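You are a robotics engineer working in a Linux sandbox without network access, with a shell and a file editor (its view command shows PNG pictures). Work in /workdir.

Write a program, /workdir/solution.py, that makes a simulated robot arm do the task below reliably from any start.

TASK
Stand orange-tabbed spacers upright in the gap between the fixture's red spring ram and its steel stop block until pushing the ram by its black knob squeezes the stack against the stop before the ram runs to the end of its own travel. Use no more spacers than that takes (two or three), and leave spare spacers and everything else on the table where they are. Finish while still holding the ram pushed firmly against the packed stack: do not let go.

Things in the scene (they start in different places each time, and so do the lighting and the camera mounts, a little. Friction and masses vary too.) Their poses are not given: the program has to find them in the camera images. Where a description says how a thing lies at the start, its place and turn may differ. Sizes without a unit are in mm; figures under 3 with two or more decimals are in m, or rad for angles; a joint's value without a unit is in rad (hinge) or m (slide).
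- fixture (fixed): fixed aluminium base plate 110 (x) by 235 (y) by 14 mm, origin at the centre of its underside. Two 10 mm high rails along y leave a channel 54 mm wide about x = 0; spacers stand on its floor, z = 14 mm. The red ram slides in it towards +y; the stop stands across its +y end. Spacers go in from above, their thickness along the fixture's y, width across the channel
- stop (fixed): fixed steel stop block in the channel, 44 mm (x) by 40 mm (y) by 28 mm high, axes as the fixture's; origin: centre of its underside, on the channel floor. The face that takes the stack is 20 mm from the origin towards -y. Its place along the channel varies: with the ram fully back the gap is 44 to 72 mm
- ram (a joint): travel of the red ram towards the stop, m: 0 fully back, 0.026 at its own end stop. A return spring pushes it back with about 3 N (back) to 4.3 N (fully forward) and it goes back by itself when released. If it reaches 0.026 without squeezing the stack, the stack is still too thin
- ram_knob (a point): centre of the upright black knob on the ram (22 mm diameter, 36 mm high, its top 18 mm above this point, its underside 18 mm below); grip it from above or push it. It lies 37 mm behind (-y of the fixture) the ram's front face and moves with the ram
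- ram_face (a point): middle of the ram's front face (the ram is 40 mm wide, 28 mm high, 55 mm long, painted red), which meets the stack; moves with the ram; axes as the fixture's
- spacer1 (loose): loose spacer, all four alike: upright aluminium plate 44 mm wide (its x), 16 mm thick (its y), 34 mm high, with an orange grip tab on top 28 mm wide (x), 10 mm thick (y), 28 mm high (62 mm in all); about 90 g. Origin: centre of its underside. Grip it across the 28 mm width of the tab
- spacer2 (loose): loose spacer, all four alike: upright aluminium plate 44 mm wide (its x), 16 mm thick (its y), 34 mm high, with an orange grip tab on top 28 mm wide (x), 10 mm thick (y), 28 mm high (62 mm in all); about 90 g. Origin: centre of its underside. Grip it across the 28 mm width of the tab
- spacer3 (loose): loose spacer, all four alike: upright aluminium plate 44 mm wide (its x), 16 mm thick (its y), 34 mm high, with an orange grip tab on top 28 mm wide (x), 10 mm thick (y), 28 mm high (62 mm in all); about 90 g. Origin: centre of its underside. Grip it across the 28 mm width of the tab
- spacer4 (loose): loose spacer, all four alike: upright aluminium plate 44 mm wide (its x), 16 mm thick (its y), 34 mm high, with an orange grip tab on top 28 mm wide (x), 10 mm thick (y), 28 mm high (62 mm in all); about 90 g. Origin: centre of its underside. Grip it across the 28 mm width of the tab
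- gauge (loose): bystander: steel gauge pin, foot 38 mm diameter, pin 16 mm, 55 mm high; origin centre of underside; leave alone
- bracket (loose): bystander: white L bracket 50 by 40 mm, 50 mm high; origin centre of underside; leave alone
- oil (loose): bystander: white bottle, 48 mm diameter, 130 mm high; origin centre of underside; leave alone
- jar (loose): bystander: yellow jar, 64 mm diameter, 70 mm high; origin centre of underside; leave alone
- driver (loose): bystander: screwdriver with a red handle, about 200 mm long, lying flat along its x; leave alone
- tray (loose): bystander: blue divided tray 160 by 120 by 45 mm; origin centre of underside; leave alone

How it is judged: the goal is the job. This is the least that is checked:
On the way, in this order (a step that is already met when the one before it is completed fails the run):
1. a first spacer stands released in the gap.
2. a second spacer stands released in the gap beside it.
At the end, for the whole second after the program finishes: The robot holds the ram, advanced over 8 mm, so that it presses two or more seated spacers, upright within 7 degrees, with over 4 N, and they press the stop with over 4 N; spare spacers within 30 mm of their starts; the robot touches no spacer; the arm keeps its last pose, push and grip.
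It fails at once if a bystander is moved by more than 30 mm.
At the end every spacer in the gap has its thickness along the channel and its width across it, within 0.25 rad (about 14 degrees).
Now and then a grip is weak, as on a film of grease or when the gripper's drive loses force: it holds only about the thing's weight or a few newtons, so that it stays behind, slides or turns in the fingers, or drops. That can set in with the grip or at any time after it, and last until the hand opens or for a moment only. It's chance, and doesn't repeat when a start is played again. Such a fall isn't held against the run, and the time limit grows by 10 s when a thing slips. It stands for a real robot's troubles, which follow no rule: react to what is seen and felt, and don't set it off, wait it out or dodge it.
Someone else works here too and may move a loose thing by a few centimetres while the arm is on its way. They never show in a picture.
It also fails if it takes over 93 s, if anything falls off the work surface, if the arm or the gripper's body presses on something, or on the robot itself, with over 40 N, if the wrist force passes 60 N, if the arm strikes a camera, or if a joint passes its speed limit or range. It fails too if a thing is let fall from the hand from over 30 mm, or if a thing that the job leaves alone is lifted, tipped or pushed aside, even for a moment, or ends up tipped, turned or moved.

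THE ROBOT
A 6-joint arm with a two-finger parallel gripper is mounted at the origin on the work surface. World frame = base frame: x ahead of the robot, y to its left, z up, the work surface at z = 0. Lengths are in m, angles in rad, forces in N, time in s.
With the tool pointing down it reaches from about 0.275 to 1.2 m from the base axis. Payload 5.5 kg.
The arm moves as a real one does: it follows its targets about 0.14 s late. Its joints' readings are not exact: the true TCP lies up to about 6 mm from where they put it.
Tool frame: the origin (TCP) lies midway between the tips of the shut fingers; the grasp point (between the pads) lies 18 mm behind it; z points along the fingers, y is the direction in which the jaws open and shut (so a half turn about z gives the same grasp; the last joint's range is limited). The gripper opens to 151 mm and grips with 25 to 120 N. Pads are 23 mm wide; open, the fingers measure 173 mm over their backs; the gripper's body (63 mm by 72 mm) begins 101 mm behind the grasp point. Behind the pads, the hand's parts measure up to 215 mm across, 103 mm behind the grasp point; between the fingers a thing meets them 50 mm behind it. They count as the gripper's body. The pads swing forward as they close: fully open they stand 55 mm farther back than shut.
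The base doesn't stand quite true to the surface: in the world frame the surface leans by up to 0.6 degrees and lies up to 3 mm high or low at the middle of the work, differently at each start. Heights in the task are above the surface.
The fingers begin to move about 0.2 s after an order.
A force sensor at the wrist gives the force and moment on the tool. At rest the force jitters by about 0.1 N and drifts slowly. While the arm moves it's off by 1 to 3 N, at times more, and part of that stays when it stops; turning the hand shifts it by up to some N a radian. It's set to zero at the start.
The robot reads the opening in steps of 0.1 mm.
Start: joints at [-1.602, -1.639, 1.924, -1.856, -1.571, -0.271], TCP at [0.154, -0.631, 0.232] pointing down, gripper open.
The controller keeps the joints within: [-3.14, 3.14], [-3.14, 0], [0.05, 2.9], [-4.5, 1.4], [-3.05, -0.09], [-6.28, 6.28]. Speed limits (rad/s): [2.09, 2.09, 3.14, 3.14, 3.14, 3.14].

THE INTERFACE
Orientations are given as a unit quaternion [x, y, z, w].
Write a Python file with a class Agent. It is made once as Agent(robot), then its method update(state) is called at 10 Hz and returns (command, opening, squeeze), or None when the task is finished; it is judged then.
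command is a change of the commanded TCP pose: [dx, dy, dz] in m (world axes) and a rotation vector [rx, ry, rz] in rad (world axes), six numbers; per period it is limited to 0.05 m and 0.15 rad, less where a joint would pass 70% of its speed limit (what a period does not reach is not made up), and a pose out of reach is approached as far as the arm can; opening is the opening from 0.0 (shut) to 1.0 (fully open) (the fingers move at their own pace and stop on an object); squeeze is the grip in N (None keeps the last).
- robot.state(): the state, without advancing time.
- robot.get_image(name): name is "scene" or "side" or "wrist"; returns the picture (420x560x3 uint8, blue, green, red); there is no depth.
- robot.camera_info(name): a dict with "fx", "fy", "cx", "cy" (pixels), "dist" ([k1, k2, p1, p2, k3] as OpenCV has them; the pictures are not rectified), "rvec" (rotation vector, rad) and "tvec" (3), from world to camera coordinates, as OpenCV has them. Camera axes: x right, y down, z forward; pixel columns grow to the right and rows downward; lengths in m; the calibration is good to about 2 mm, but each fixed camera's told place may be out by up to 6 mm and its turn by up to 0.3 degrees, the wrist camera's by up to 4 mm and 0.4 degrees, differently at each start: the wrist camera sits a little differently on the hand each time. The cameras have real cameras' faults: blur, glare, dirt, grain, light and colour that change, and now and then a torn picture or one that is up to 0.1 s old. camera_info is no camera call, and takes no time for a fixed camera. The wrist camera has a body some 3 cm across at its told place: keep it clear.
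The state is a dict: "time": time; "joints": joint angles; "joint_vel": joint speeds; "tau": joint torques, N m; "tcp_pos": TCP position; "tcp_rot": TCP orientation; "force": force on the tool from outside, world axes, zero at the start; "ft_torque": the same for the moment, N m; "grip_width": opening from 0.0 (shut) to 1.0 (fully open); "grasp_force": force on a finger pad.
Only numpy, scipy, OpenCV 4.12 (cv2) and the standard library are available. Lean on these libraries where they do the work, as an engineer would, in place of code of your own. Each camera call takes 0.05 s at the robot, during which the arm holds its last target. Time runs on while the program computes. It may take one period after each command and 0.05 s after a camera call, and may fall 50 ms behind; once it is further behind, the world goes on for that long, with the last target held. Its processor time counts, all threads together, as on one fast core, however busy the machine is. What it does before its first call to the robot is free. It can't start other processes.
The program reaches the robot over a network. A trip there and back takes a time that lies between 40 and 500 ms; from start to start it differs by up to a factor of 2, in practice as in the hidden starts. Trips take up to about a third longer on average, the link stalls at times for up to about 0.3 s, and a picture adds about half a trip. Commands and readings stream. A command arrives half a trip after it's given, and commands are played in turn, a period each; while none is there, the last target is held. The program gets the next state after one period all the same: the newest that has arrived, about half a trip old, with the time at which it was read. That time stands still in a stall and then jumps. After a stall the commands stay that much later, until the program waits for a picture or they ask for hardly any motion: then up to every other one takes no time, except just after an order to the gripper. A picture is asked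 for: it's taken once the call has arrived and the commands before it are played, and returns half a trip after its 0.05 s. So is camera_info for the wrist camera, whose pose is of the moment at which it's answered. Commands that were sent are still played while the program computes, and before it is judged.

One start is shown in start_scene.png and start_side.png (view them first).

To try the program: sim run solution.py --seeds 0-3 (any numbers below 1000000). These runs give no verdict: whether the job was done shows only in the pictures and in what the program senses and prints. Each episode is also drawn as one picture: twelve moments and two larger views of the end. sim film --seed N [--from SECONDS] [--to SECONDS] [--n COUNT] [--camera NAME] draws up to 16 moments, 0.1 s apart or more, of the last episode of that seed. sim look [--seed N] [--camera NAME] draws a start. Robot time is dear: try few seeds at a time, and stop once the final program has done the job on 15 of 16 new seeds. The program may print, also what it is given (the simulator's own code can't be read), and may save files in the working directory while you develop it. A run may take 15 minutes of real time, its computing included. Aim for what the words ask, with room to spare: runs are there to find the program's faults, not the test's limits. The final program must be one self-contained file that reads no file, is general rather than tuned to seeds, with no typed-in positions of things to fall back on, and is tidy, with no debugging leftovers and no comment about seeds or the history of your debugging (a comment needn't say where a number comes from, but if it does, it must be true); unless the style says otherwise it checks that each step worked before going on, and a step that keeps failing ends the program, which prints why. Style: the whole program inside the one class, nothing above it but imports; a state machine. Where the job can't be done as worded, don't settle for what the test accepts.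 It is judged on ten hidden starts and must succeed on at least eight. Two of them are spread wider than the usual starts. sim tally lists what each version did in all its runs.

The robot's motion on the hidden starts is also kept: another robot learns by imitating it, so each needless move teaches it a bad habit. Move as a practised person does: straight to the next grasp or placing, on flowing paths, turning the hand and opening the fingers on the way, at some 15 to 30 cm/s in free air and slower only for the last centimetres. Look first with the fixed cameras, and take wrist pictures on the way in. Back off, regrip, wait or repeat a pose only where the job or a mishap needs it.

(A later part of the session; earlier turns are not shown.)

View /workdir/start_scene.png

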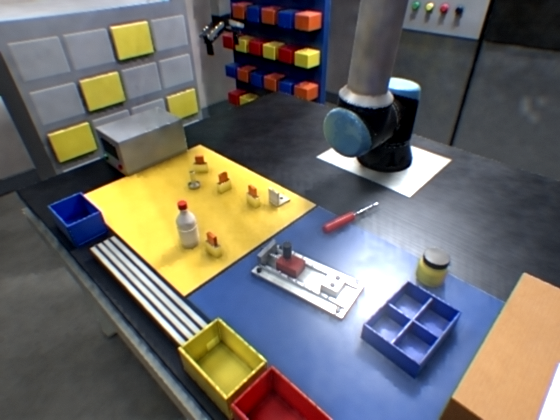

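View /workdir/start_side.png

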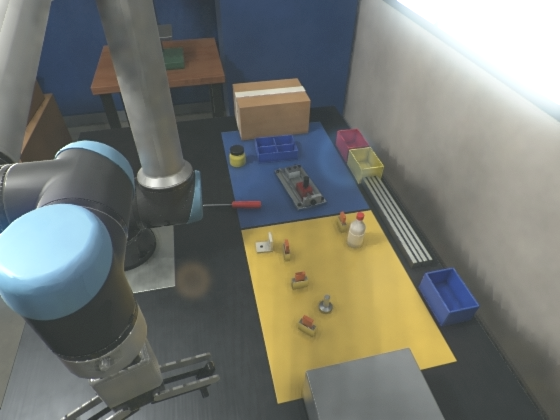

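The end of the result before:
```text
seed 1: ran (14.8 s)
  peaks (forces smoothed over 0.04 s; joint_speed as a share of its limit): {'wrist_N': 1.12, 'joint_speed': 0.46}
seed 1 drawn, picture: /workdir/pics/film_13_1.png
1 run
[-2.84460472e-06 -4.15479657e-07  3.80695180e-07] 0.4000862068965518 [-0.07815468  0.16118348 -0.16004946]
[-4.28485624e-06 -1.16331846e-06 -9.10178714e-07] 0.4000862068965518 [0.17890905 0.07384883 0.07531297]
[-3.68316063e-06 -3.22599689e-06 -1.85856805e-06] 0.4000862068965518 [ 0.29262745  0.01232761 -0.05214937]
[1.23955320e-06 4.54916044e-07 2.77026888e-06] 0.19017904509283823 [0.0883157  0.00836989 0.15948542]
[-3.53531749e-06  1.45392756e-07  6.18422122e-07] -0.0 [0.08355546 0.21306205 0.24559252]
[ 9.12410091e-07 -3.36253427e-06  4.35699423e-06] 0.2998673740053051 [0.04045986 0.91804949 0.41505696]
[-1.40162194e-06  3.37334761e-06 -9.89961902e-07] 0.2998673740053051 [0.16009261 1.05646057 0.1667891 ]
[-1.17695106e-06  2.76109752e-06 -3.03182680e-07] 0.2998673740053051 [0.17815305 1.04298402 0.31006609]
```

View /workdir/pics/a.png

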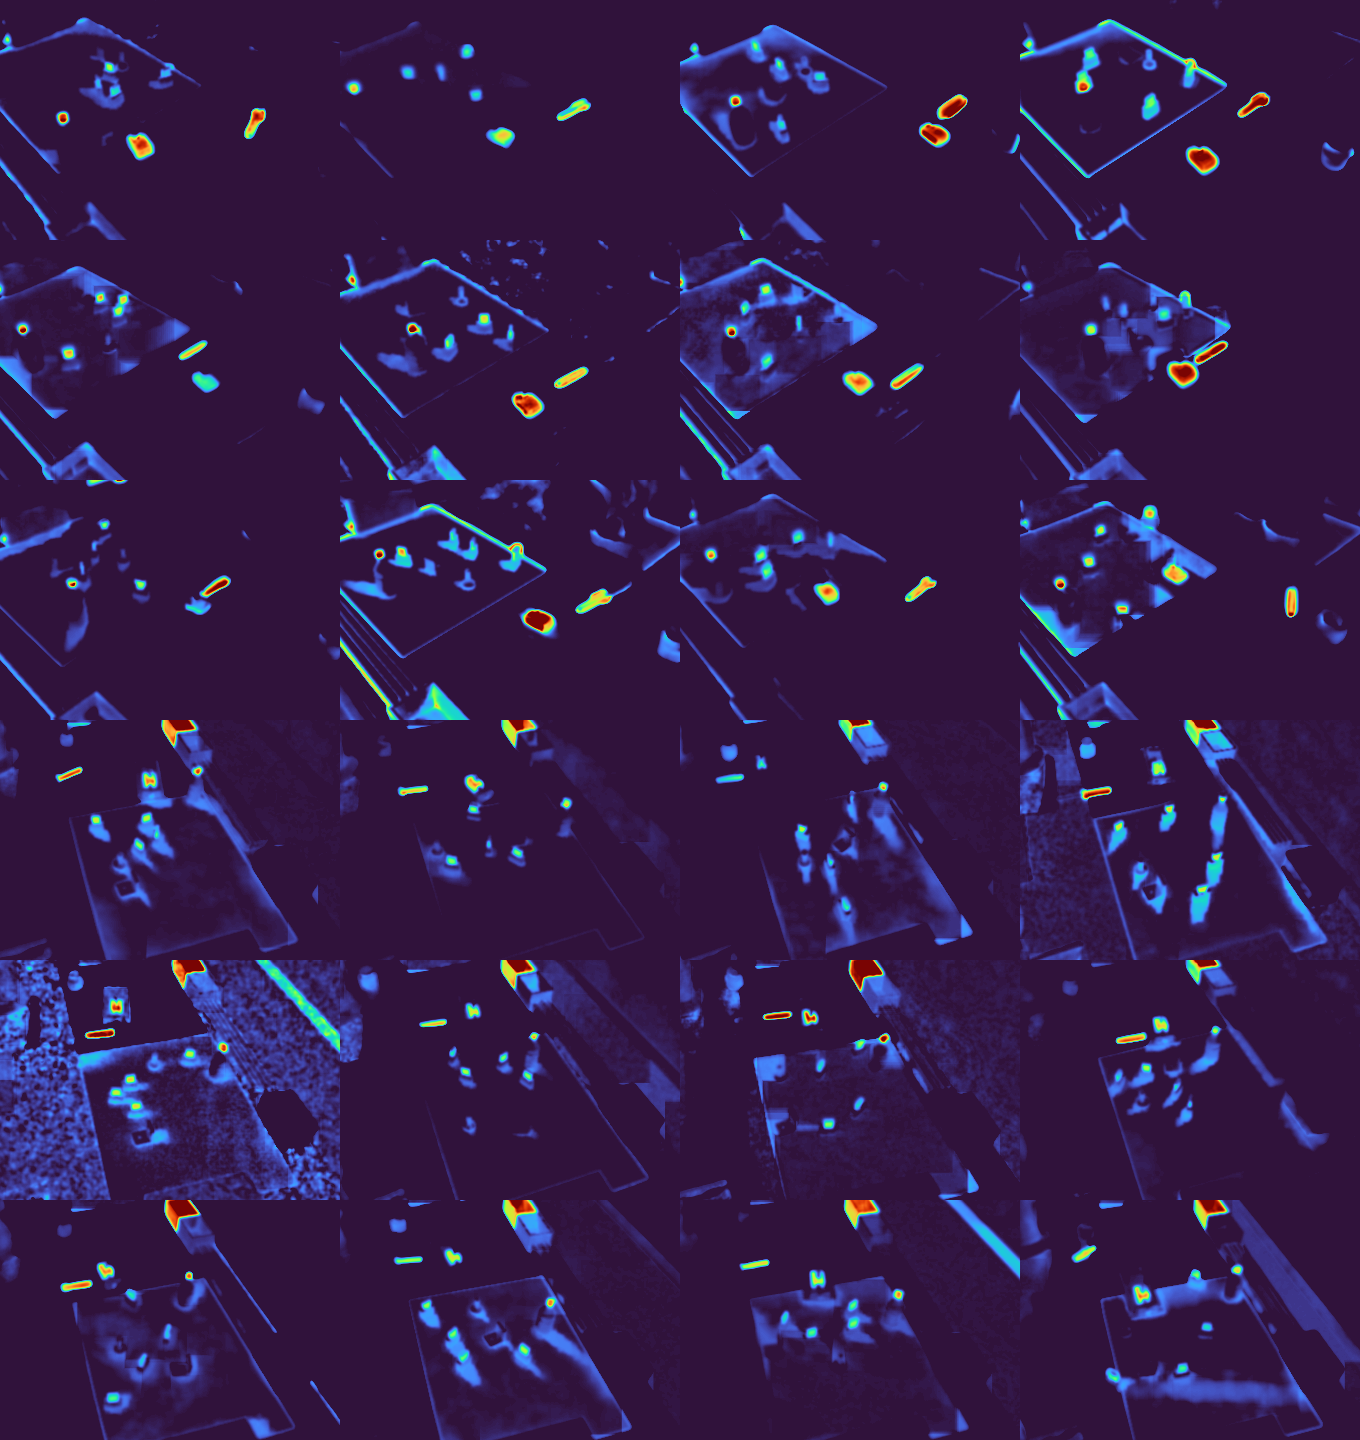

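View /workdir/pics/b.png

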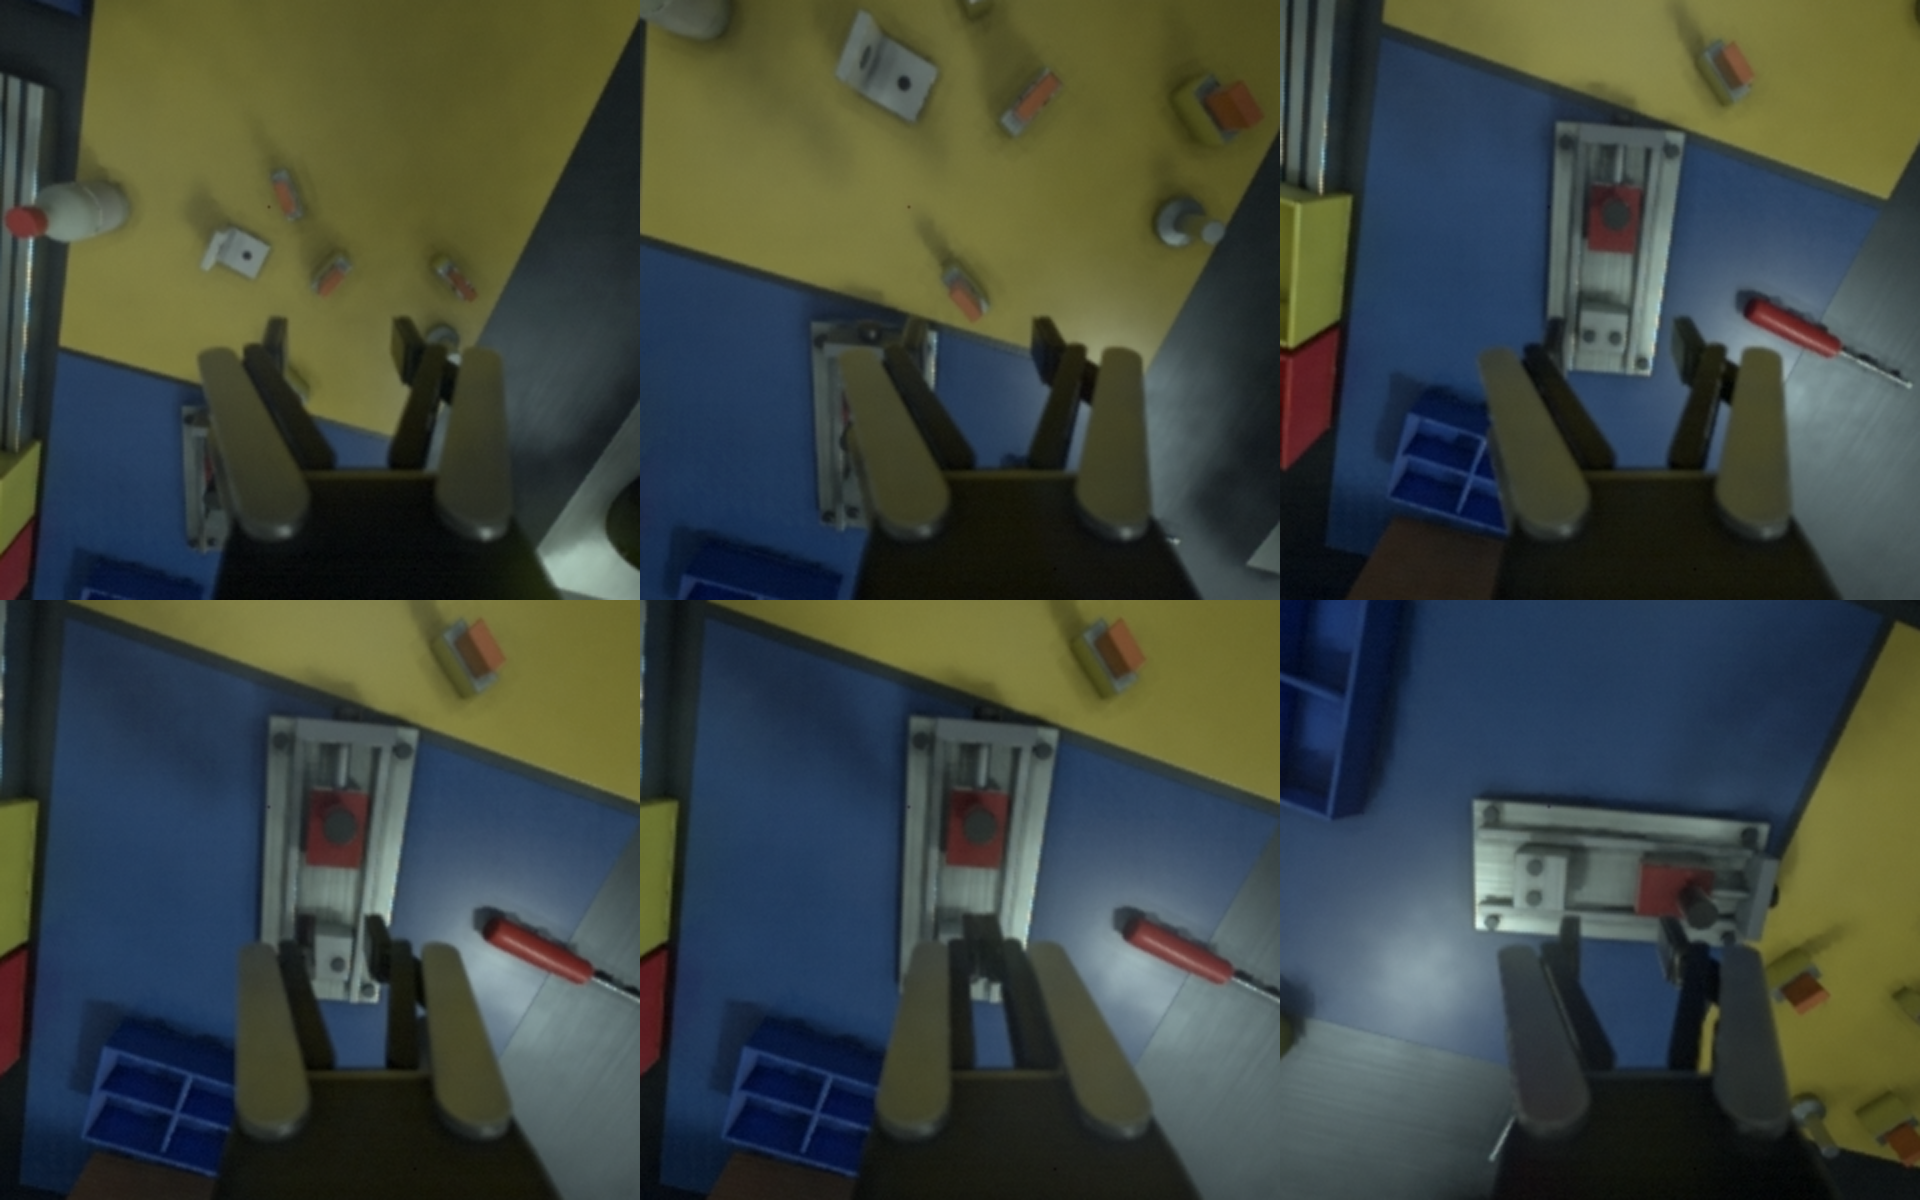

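```bash
cd /workdir; cat > dev/c.py <<'E'
import pickle,numpy as np,cv2
L,tr=pickle.load(open('/workdir/data/e.pkl','rb'))
I=[cv2.resize(cv2.convertScaleAbs(L[2][0][110:255,245:345],alpha=1.4),None,fx=7,fy=7,interpolation=cv2.INTER_CUBIC),
 cv2.resize(cv2.convertScaleAbs(np.rot90(L[5][0][145:245,220:390]).copy(),alpha=1.3),(700,1190),interpolation=cv2.INTER_CUBIC)[:1015]]
d=pickle.load(open('data/p_3.pkl','rb'))
I.append(np.vstack([cv2.resize(d['scene'][0][240:355,255:380],(560,515),interpolation=cv2.INTER_CUBIC),cv2.resize(d['side'][0][145:205,265:332],(560,500),interpolation=cv2.INTER_CUBIC)]))
cv2.imwrite('pics/b.png',np.hstack(I))
A=[];B=[]
def red(im):
    f=cv2.GaussianBlur(im.astype('f4'),(0,0),1.0)
    b,g,r=cv2.split(f)
    return np.maximum(r-np.maximum(g,b),0)/(np.maximum(r-np.minimum(b,g),0.4*r)+12)
for s in range(12):
    d=pickle.load(open(f'data/p_{s}.pkl','rb'))
    A.append(red(d['scene'][0])[120:360,120:460]);B.append(red(d['side'][0])[130:370,160:500])
L=A+B
cv2.imwrite(f'pics/a.png',cv2.applyColorMap(np.clip(np.vstack([np.hstack(L[i:i+4]) for i in range(0,24,4)])*255,0,255).astype('u1'),cv2.COLORMAP_TURBO))
E
python3 dev/c.py
```

View /workdir/pics/a.png

View /workdir/pics/b.png

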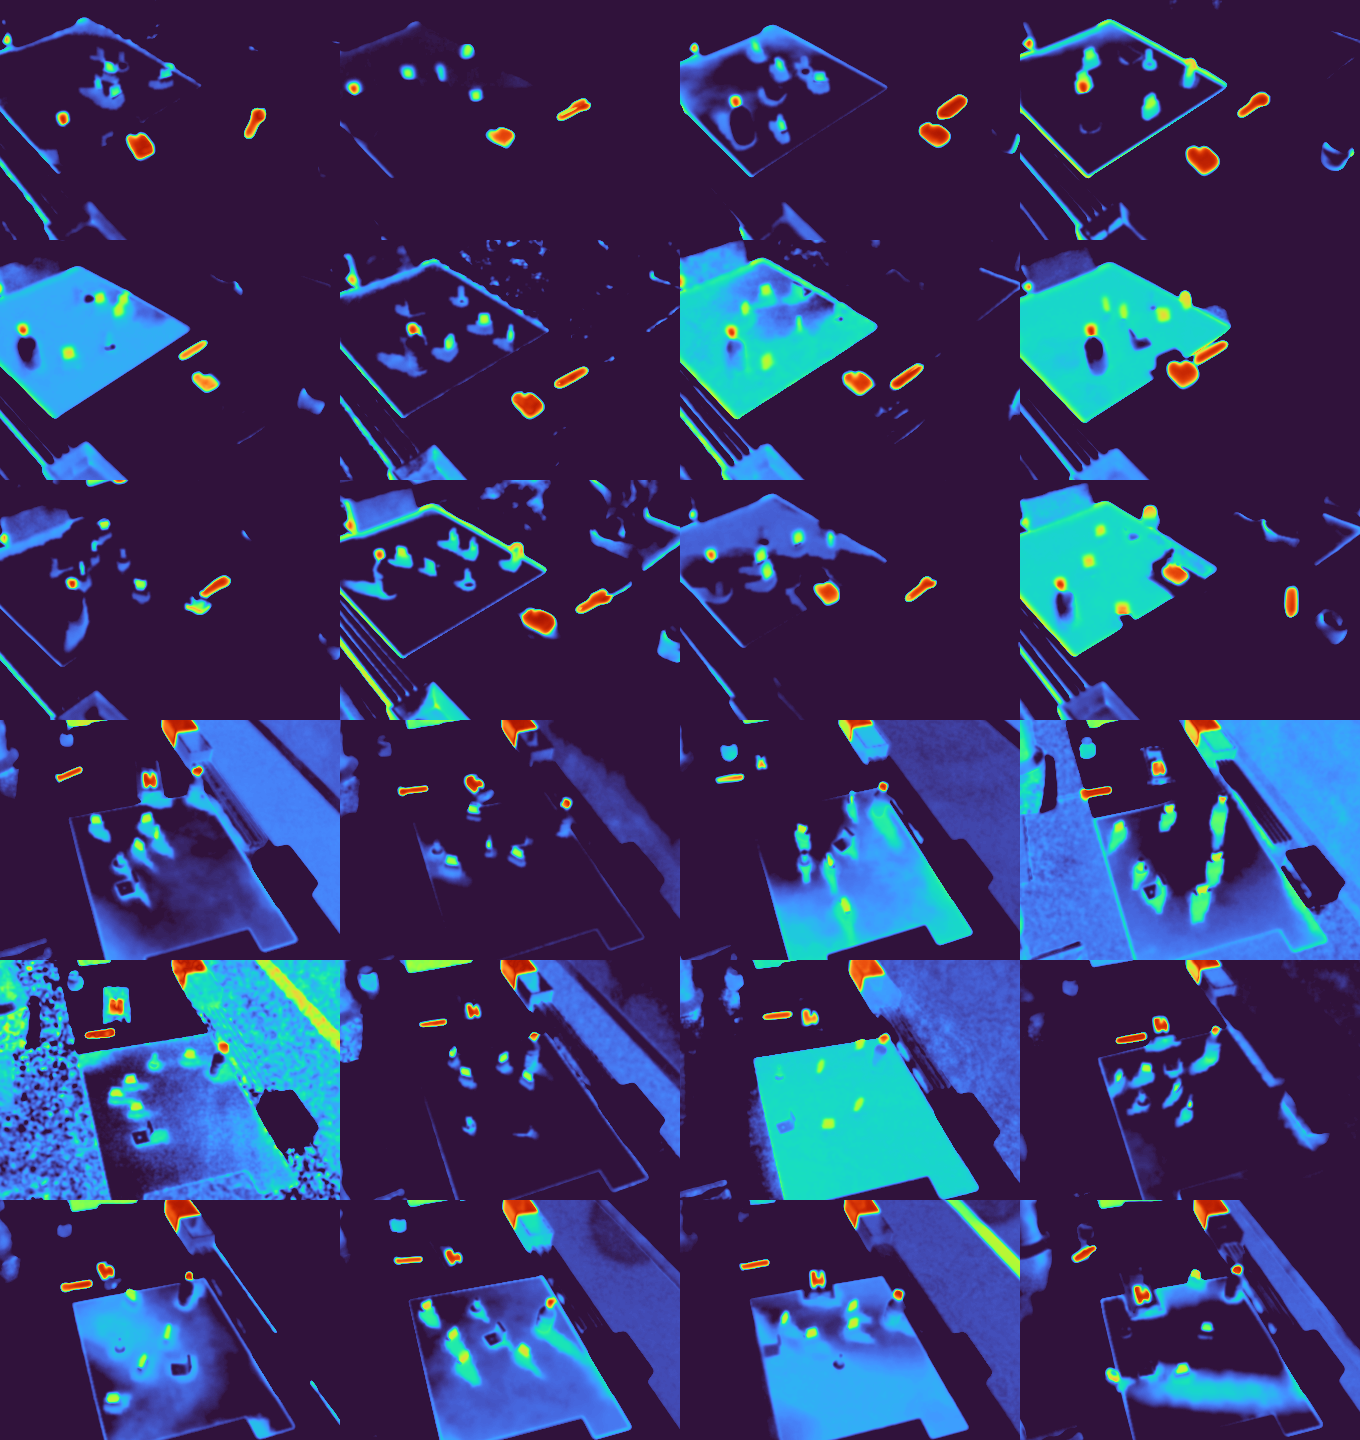

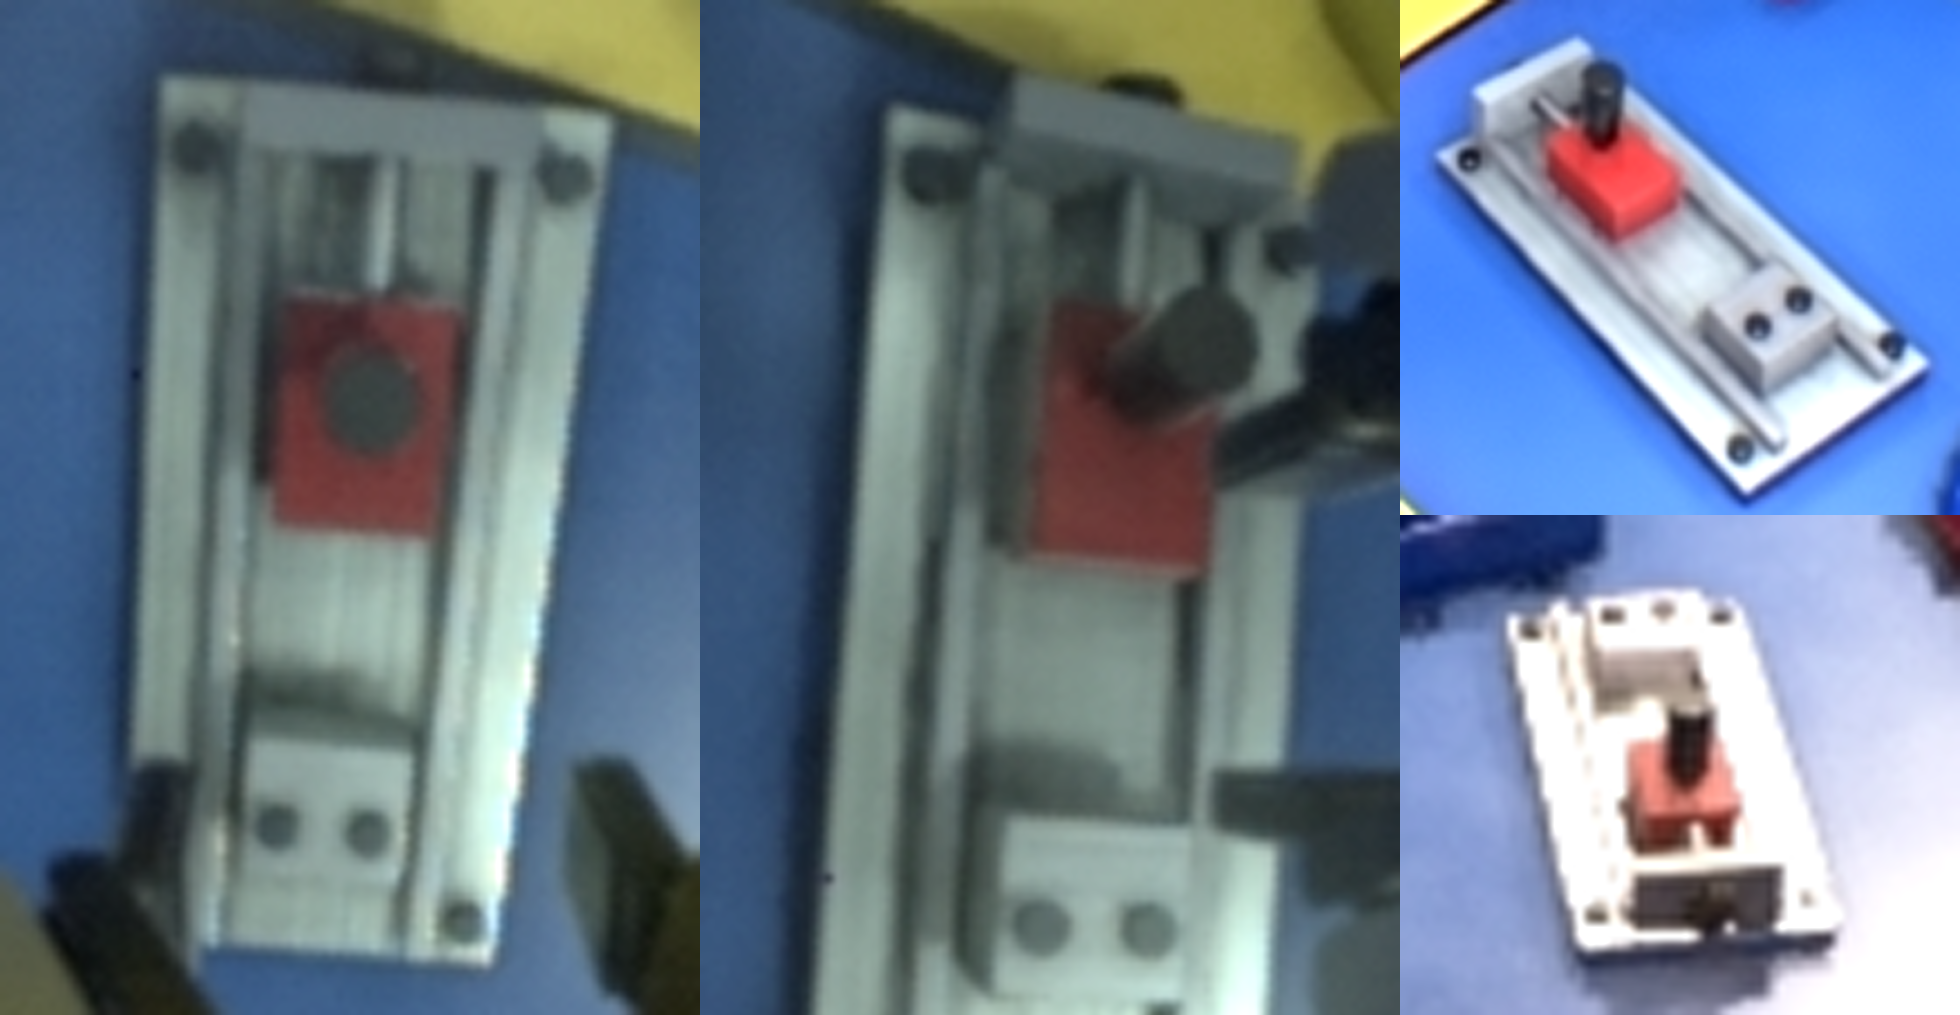

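```bash
cd /workdir; cat > dev/vision.py <<'E'
    # ------------------------------------------------------------------ shapes

    @staticmethod
    def outline(boxes, discs, step):
        """Edge samples of a shape made of boxes (low corner, high corner, painted, slides) and dark
        level discs (centre, radius, slides). Parts that slide move along y with a pose's last entry."""
        axes, rows = np.eye(3), []
        for low, high, painted, slides in boxes:
            low, high = np.array(low, float), np.array(high, float)
            for i, j, k in ((0, 1, 2), (1, 2, 0), (2, 0, 1)):
                count = max(2, round((high[i] - low[i]) / step))
                for a, b, u in itertools.product((-1, 1), (-1, 1), (np.arange(count) + 0.5) / count):
                    point = (low + high + (high - low) * ((2 * u - 1) * axes[i] + a * axes[j] + b * axes[k])) / 2
                    rows.append((point, axes[i], a * axes[j], b * axes[k], painted, False, slides))
        for centre, radius, slides in discs:
            for angle in np.linspace(0, 2 * np.pi, 12, endpoint=False):
                out = np.array([np.cos(angle), np.sin(angle), 0])
                rows.append((centre + radius * out, np.cross(axes[2], out), axes[2], out, False, True, slides))
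        names = ("points", "along", "face_a", "face_b", "painted", "dark", "slides")
        return SimpleNamespace(boxes=boxes, **{n: np.array(c) for n, c in zip(names, zip(*rows))})

    @staticmethod
    def place(pose, points):
        """World positions of a thing's points; pose = x, y, z, tilt about own x, about own y, yaw, slide."""
        return Rotation.from_euler("xyz", pose[3:6]).apply(points) + pose[:3]

    @staticmethod
    def corners(low, high):
        return np.array(list(itertools.product(*zip(low, high))))

    # ------------------------------------------------------------------ pictures

    @staticmethod
    def make_view(picture, lens, turn, eye):
        """An undistorted picture with its feature maps; turn maps camera to world axes."""
        matrix = np.array([[lens["fx"], 0, lens["cx"]], [0, lens["fy"], lens["cy"]], [0, 0, 1]])
        if np.any(lens["dist"]):
            picture = cv2.undistort(picture, matrix, np.asarray(lens["dist"]))
        image = cv2.GaussianBlur(picture.astype(np.float32), (0, 0), 0.6)
        blue, green, red = cv2.split(cv2.GaussianBlur(image, (0, 0), 0.6))
        redness = np.maximum(red - np.maximum(green, blue), 0) / (np.maximum(red - np.minimum(green, blue), 0.4 * red) + 12)

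        def slopes(a):
            return [cv2.Sobel(a, cv2.CV_32F, dx, 1 - dx, scale=1 / 8) for dx in (1, 0)]

        gx, gy = slopes(image)
        mean = np.full((1, 3), 1 / 3)
        xx, xy, yy = (cv2.transform(p, mean) for p in (gx * gx, gx * gy, gy * gy))
        floor = 2.0 * np.sqrt(np.median((xx + yy)[::4, ::4])) + 0.02 * cv2.blur(cv2.transform(image, mean), (15, 15)) + 0.3
        energy = xx + yy + floor ** 2
        rx, ry = slopes(redness)
        size = np.sqrt(rx * rx + ry * ry + 0.04 ** 2)
        return SimpleNamespace(matrix=matrix, turn=turn, eye=eye, redness=redness, gx=gx, gy=gy, floor=floor,
                               features=cv2.merge([(xx - yy) / energy, 2 * xy / energy, rx / size, ry / size]),
                               hidden=np.zeros(redness.shape, np.uint8))

    @staticmethod
    def project(view, points):
        rays = (points - view.eye) @ view.turn @ view.matrix.T
        return rays[..., :2] / np.maximum(rays[..., 2:], 1e-3)

    @staticmethod
    def on_level(view, pixel, height):
        """The point at a given height that a pixel looks at."""
        ray = view.turn @ np.linalg.solve(view.matrix, [*pixel, 1])
        return view.eye + ray * (height - view.eye[2]) / ray[2]

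    @staticmethod
    def sample(image, pixels, outside=0):
        return cv2.remap(image, pixels.astype(np.float32), None, cv2.INTER_LINEAR, borderValue=outside)

    def masked(self, view, solids):
        """The view with convex solids (world corners) marked as hiding what lies behind them."""
        hidden = view.hidden.copy()
        for solid in solids:
            cv2.fillConvexPoly(hidden, cv2.convexHull(self.project(view, solid).round().astype(np.int32)), 1)
        return SimpleNamespace(**{**vars(view), "hidden": hidden})

    def seen_edges(self, view, shape, pose):
        """The shape's edge samples that face the camera and are not behind its own parts."""
        turn = Rotation.from_euler("xyz", pose[3:6]).as_matrix()
        slide = np.array([0, pose[6], 0])
        points = shape.points + shape.slides[:, None] * slide
        sight = (view.eye - pose[:3]) @ turn - points
        faces = [np.sum(face * sight, 1) > 0 for face in (shape.face_a, shape.face_b)]
        seen = faces[0] | faces[1]
        for low, high, _, slides in shape.boxes:
            ends = [(np.add(end, slides * slide) + shrink - points) / (sight + 1e-12)
                    for end, shrink in ((low, 1e-4), (high, -1e-4))]
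            seen &= np.maximum(np.minimum(*ends).max(1), 0) > np.maximum(*ends).min(1)
        world = points[seen] @ turn.T + pose[:3]
        pixels = self.project(view, world)
        along = self.project(view, world + 1e-3 * shape.along[seen] @ turn.T) - pixels
        length = np.linalg.norm(along, axis=1) + 1e-9
        normals = along[:, ::-1] * [1, -1] / length[:, None]
        outward = self.project(view, world + 1e-3 * (shape.face_a + shape.face_b)[seen] @ turn.T) - pixels
        rim = self.project(view, world + 1e-3 * shape.face_b[seen] @ turn.T) - pixels
        normals *= np.sign(np.sum(normals * np.where(shape.dark[seen, None], rim, outward), 1, keepdims=True) + 1e-12)
        return SimpleNamespace(index=np.flatnonzero(seen), world=world, pixels=pixels, normals=normals,
                               weight=length / length.max(), dark=shape.dark[seen],
                               painted=(shape.painted & (faces[0] ^ faces[1]))[seen])

    def match(self, view, shape, pose, shifts):
        """How well the shape's edges, and the outline of its paint, match at each shift of a pose."""
        edges = self.seen_edges(view, shape, pose)
        motion = np.stack([self.project(view, edges.world + 1e-3 * axis) - edges.pixels for axis in np.eye(3)])
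        pixels = edges.pixels + np.tensordot(shifts * 1e3, motion, 1)
        found = self.sample(view.features, pixels)
        free = (self.sample(view.hidden, pixels, 1) == 0) * edges.weight
        nx, ny = edges.normals.T
        line = found[..., 0] * (nx * nx - ny * ny) + found[..., 1] * 2 * nx * ny
        paint = -(found[..., 2] * nx + found[..., 3] * ny)
        total = 0
        for score, part in ((line, 1), (paint, edges.painted)):
            total += np.sum(score * free * part, 1) / np.maximum(np.sum(free * part, 1), 0.6 * np.sum(edges.weight * part) + 1e-9)
        return total / 2

    def search(self, views, shape, pose, yaws, reach, step, slack=0.0):
        """The best pose on a grid of yaws and level shifts, and its score in each view.
        Slack is how far the views' calibrations may disagree."""
        ticks = np.arange(-round(reach / step), round(reach / step) + 1) * step
        shifts = np.array([(x, y, 0) for x in ticks for y in ticks])
        poses = np.tile(pose, (len(yaws), 1))
        poses[:, 5] = yaws
        scores = np.array([[self.match(view, shape, p, shifts) for p in poses] for view in views])
        width = 2 * round(slack / step) + 1
        eased = ndimage.maximum_filter(scores.reshape(len(views), len(yaws), len(ticks), -1), (1, 1, width, width))
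        yaw, cell = np.unravel_index(eased.sum(0).argmax(), scores.shape[1:])
        near = np.abs(shifts - shifts[cell]).max(1) < width * step / 2
        own = np.where(near, scores[:, yaw], -1)
        poses[yaw, :3] += shifts[own.argmax(1)].mean(0)
        return poses[yaw], own.max(1)

    def refine(self, view, shape, pose, spread, reaches=(3.0, 2.0, 1.5, 1.5)):
        """Fit a pose to the nearest picture edges, holding each entry to its prior spread.
        Returns the pose and the share of the visible outline that found an edge."""
        prior, pose, spread = pose, pose.copy(), np.array(spread)
        loose = np.flatnonzero(spread)
        for reach in reaches:
            edges = self.seen_edges(view, shape, pose)
            offsets = np.arange(-reach - 0.5, reach + 0.75, 0.5)
            pixels = edges.pixels[:, None] + offsets[:, None] * edges.normals[:, None]
            slope = sum(self.sample(g, pixels) * edges.normals[:, i, None, None] for i, g in enumerate((view.gx, view.gy)))
            strength = np.sqrt(np.mean(slope ** 2, 2)) / (self.sample(view.floor, pixels) + 1e-3)
            strength[edges.dark[:, None] & (slope.sum(2) < 0)] = 0
            left, middle, right = strength[:, :-2], strength[:, 1:-1], strength[:, 2:]
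            peaks = middle * (middle > left) * (middle >= right)
            best = (np.arange(len(peaks)), np.argmax(peaks * np.exp(-(offsets[1:-1] / reach) ** 2), 1))
            miss = offsets[1:-1][best[1]] + 0.25 * ((right - left) / np.maximum(2 * middle - left - right, 1e-6))[best].clip(-1, 1)
            free = edges.weight * ~self.sample(view.hidden, pixels, 1).any(1)
            weight = free * peaks[best] ** 2 / (peaks[best] ** 2 + 1)

            def across(p):
                points = shape.points[edges.index] + shape.slides[edges.index, None] * [0, p[6], 0]
                return np.sum((self.project(view, self.place(p, points)) - edges.pixels) * edges.normals, 1)

            jacobian = np.stack([across(pose + 1e-5 * np.eye(7)[i]) * 1e5 * spread[i] for i in loose], 1)
            drift, change = (pose - prior)[loose] / spread[loose], np.zeros(len(loose))
            for _ in range(5):
                trust = weight / (1 + ((miss - jacobian @ change) / (0.3 * reach)) ** 2) / self.EDGE_NOISE ** 2
                change = np.linalg.solve((jacobian.T * trust) @ jacobian + np.eye(len(loose)), jacobian.T @ (trust * miss) - drift)
            pose[loose] += change * spread[loose]
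        found = (np.abs(miss - jacobian @ change) < 0.8) & (peaks[best] > 0.6)
        return pose, np.sum(free * found) / max(free.sum(), 0.25 * edges.weight.sum())

E
cat > dev/lib.py <<'E'
import itertools,numpy as np,cv2,pickle,time
from types import SimpleNamespace
from scipy import ndimage
from scipy.spatial.transform import Rotation
np.set_printoptions(precision=4,suppress=True,linewidth=170)
exec("class V:\n    EDGE_NOISE=0.7\n"+open('/workdir/dev/vision.py').read())
v=V()
def mk(im,c):
    Rc=Rotation.from_rotvec(c['rvec']).as_matrix()
    w=v.make_view(im,c,Rc.T,-Rc.T@c['tvec']); w.pic=cv2.undistort(im,w.matrix,c['dist']); return w
def draw(w,items,centre,half=70,z=5):
    c=v.project(w,np.array(centre)).round().astype(int)
    M=np.array([[z,0,(half-c[0])*z],[0,z,(half-c[1])*z]],'f4')
    o=cv2.warpAffine(w.pic,M,(2*half*z,2*half*z),flags=cv2.INTER_CUBIC)
    o=cv2.convertScaleAbs(o,alpha=min(3,230/np.percentile(o,98)))
    for sh,p in items:
        e=v.seen_edges(w,sh,p)
        for q in e.pixels:
            qi=np.clip(q.round().astype(int),0,[559,419])
            cv2.circle(o,tuple(((q+half-c)*z).round().astype(int)),1,(0,0,255) if w.hidden[qi[1],qi[0]] else (0,255,0),-1)
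    return o
def grid(I,n):
    I=I+[0*I[0]]*(-len(I)%n); return np.vstack([np.hstack(I[i:i+n]) for i in range(0,len(I),n)])
E
cat > dev/d.py <<'E'
from lib import *
L,tr=pickle.load(open('/workdir/data/e.pkl','rb'))
plate=v.outline([((-.055,-.1175,0),(.055,.1175,.014),False,False)],[],.004)
I=[]
for k in (2,3,5,6):
    w=mk(L[k][0],L[k][1])
    p,s=v.search([w],plate,np.array([.59,.13,0,0,0,0,0]),np.arange(0,.6,.02),.03,.0015)
    p,q=v.refine(w,plate,p,[.01,.01,.01,.005,.005,.05,0]);print(p,s,q,(w.eye-p[:3])@Rotation.from_euler('xyz',p[3:6]).as_matrix())
    for z in (.014,.042):
        xs=np.arange(-.06,.06,.00025);ys=np.arange(-.125,.125,.00025)[::-1]
        X,Y=np.meshgrid(xs,ys);P=v.place(p,np.stack([X,Y,0*X+z],-1).reshape(-1,3))
        o=cv2.remap(w.pic,v.project(w,P).reshape(*X.shape,2).astype('f4'),None,cv2.INTER_CUBIC);o=cv2.convertScaleAbs(o,alpha=1.3)
        o[20::40,::8]=(0,255,255);o[::8,::40]=(0,255,255);o[500,:]=0;o[:,240]=0
        I.append(o)
cv2.imwrite('/workdir/pics/a.png',grid(I[0::2]+I[1::2],4))
E
cd dev; python3 d.py
```

View /workdir/pics/a.png

```text
[ 0.5955  0.1319 -0.0058  0.0033  0.0002  0.2206  0.    ] [0.4226] 0.925909350887445 [ 0.0187 -0.0944  0.3883]
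[ 0.5957  0.1316 -0.0057  0.0045  0.0004  0.22    0.    ] [0.3412] 0.8035500606256887 [ 0.0186 -0.0939  0.3382]
[ 0.5881  0.1301 -0.0068 -0.0003  0.0029  0.2175  0.    ] [0.3595] 0.7401214535905549 [0.0958 0.0243 0.3392]
[ 0.6094  0.1381  0.0085 -0.0036 -0.0039  0.233   0.    ] [0.3648] 0.6936205737696982 [0.5113 0.265  0.595 ]
```

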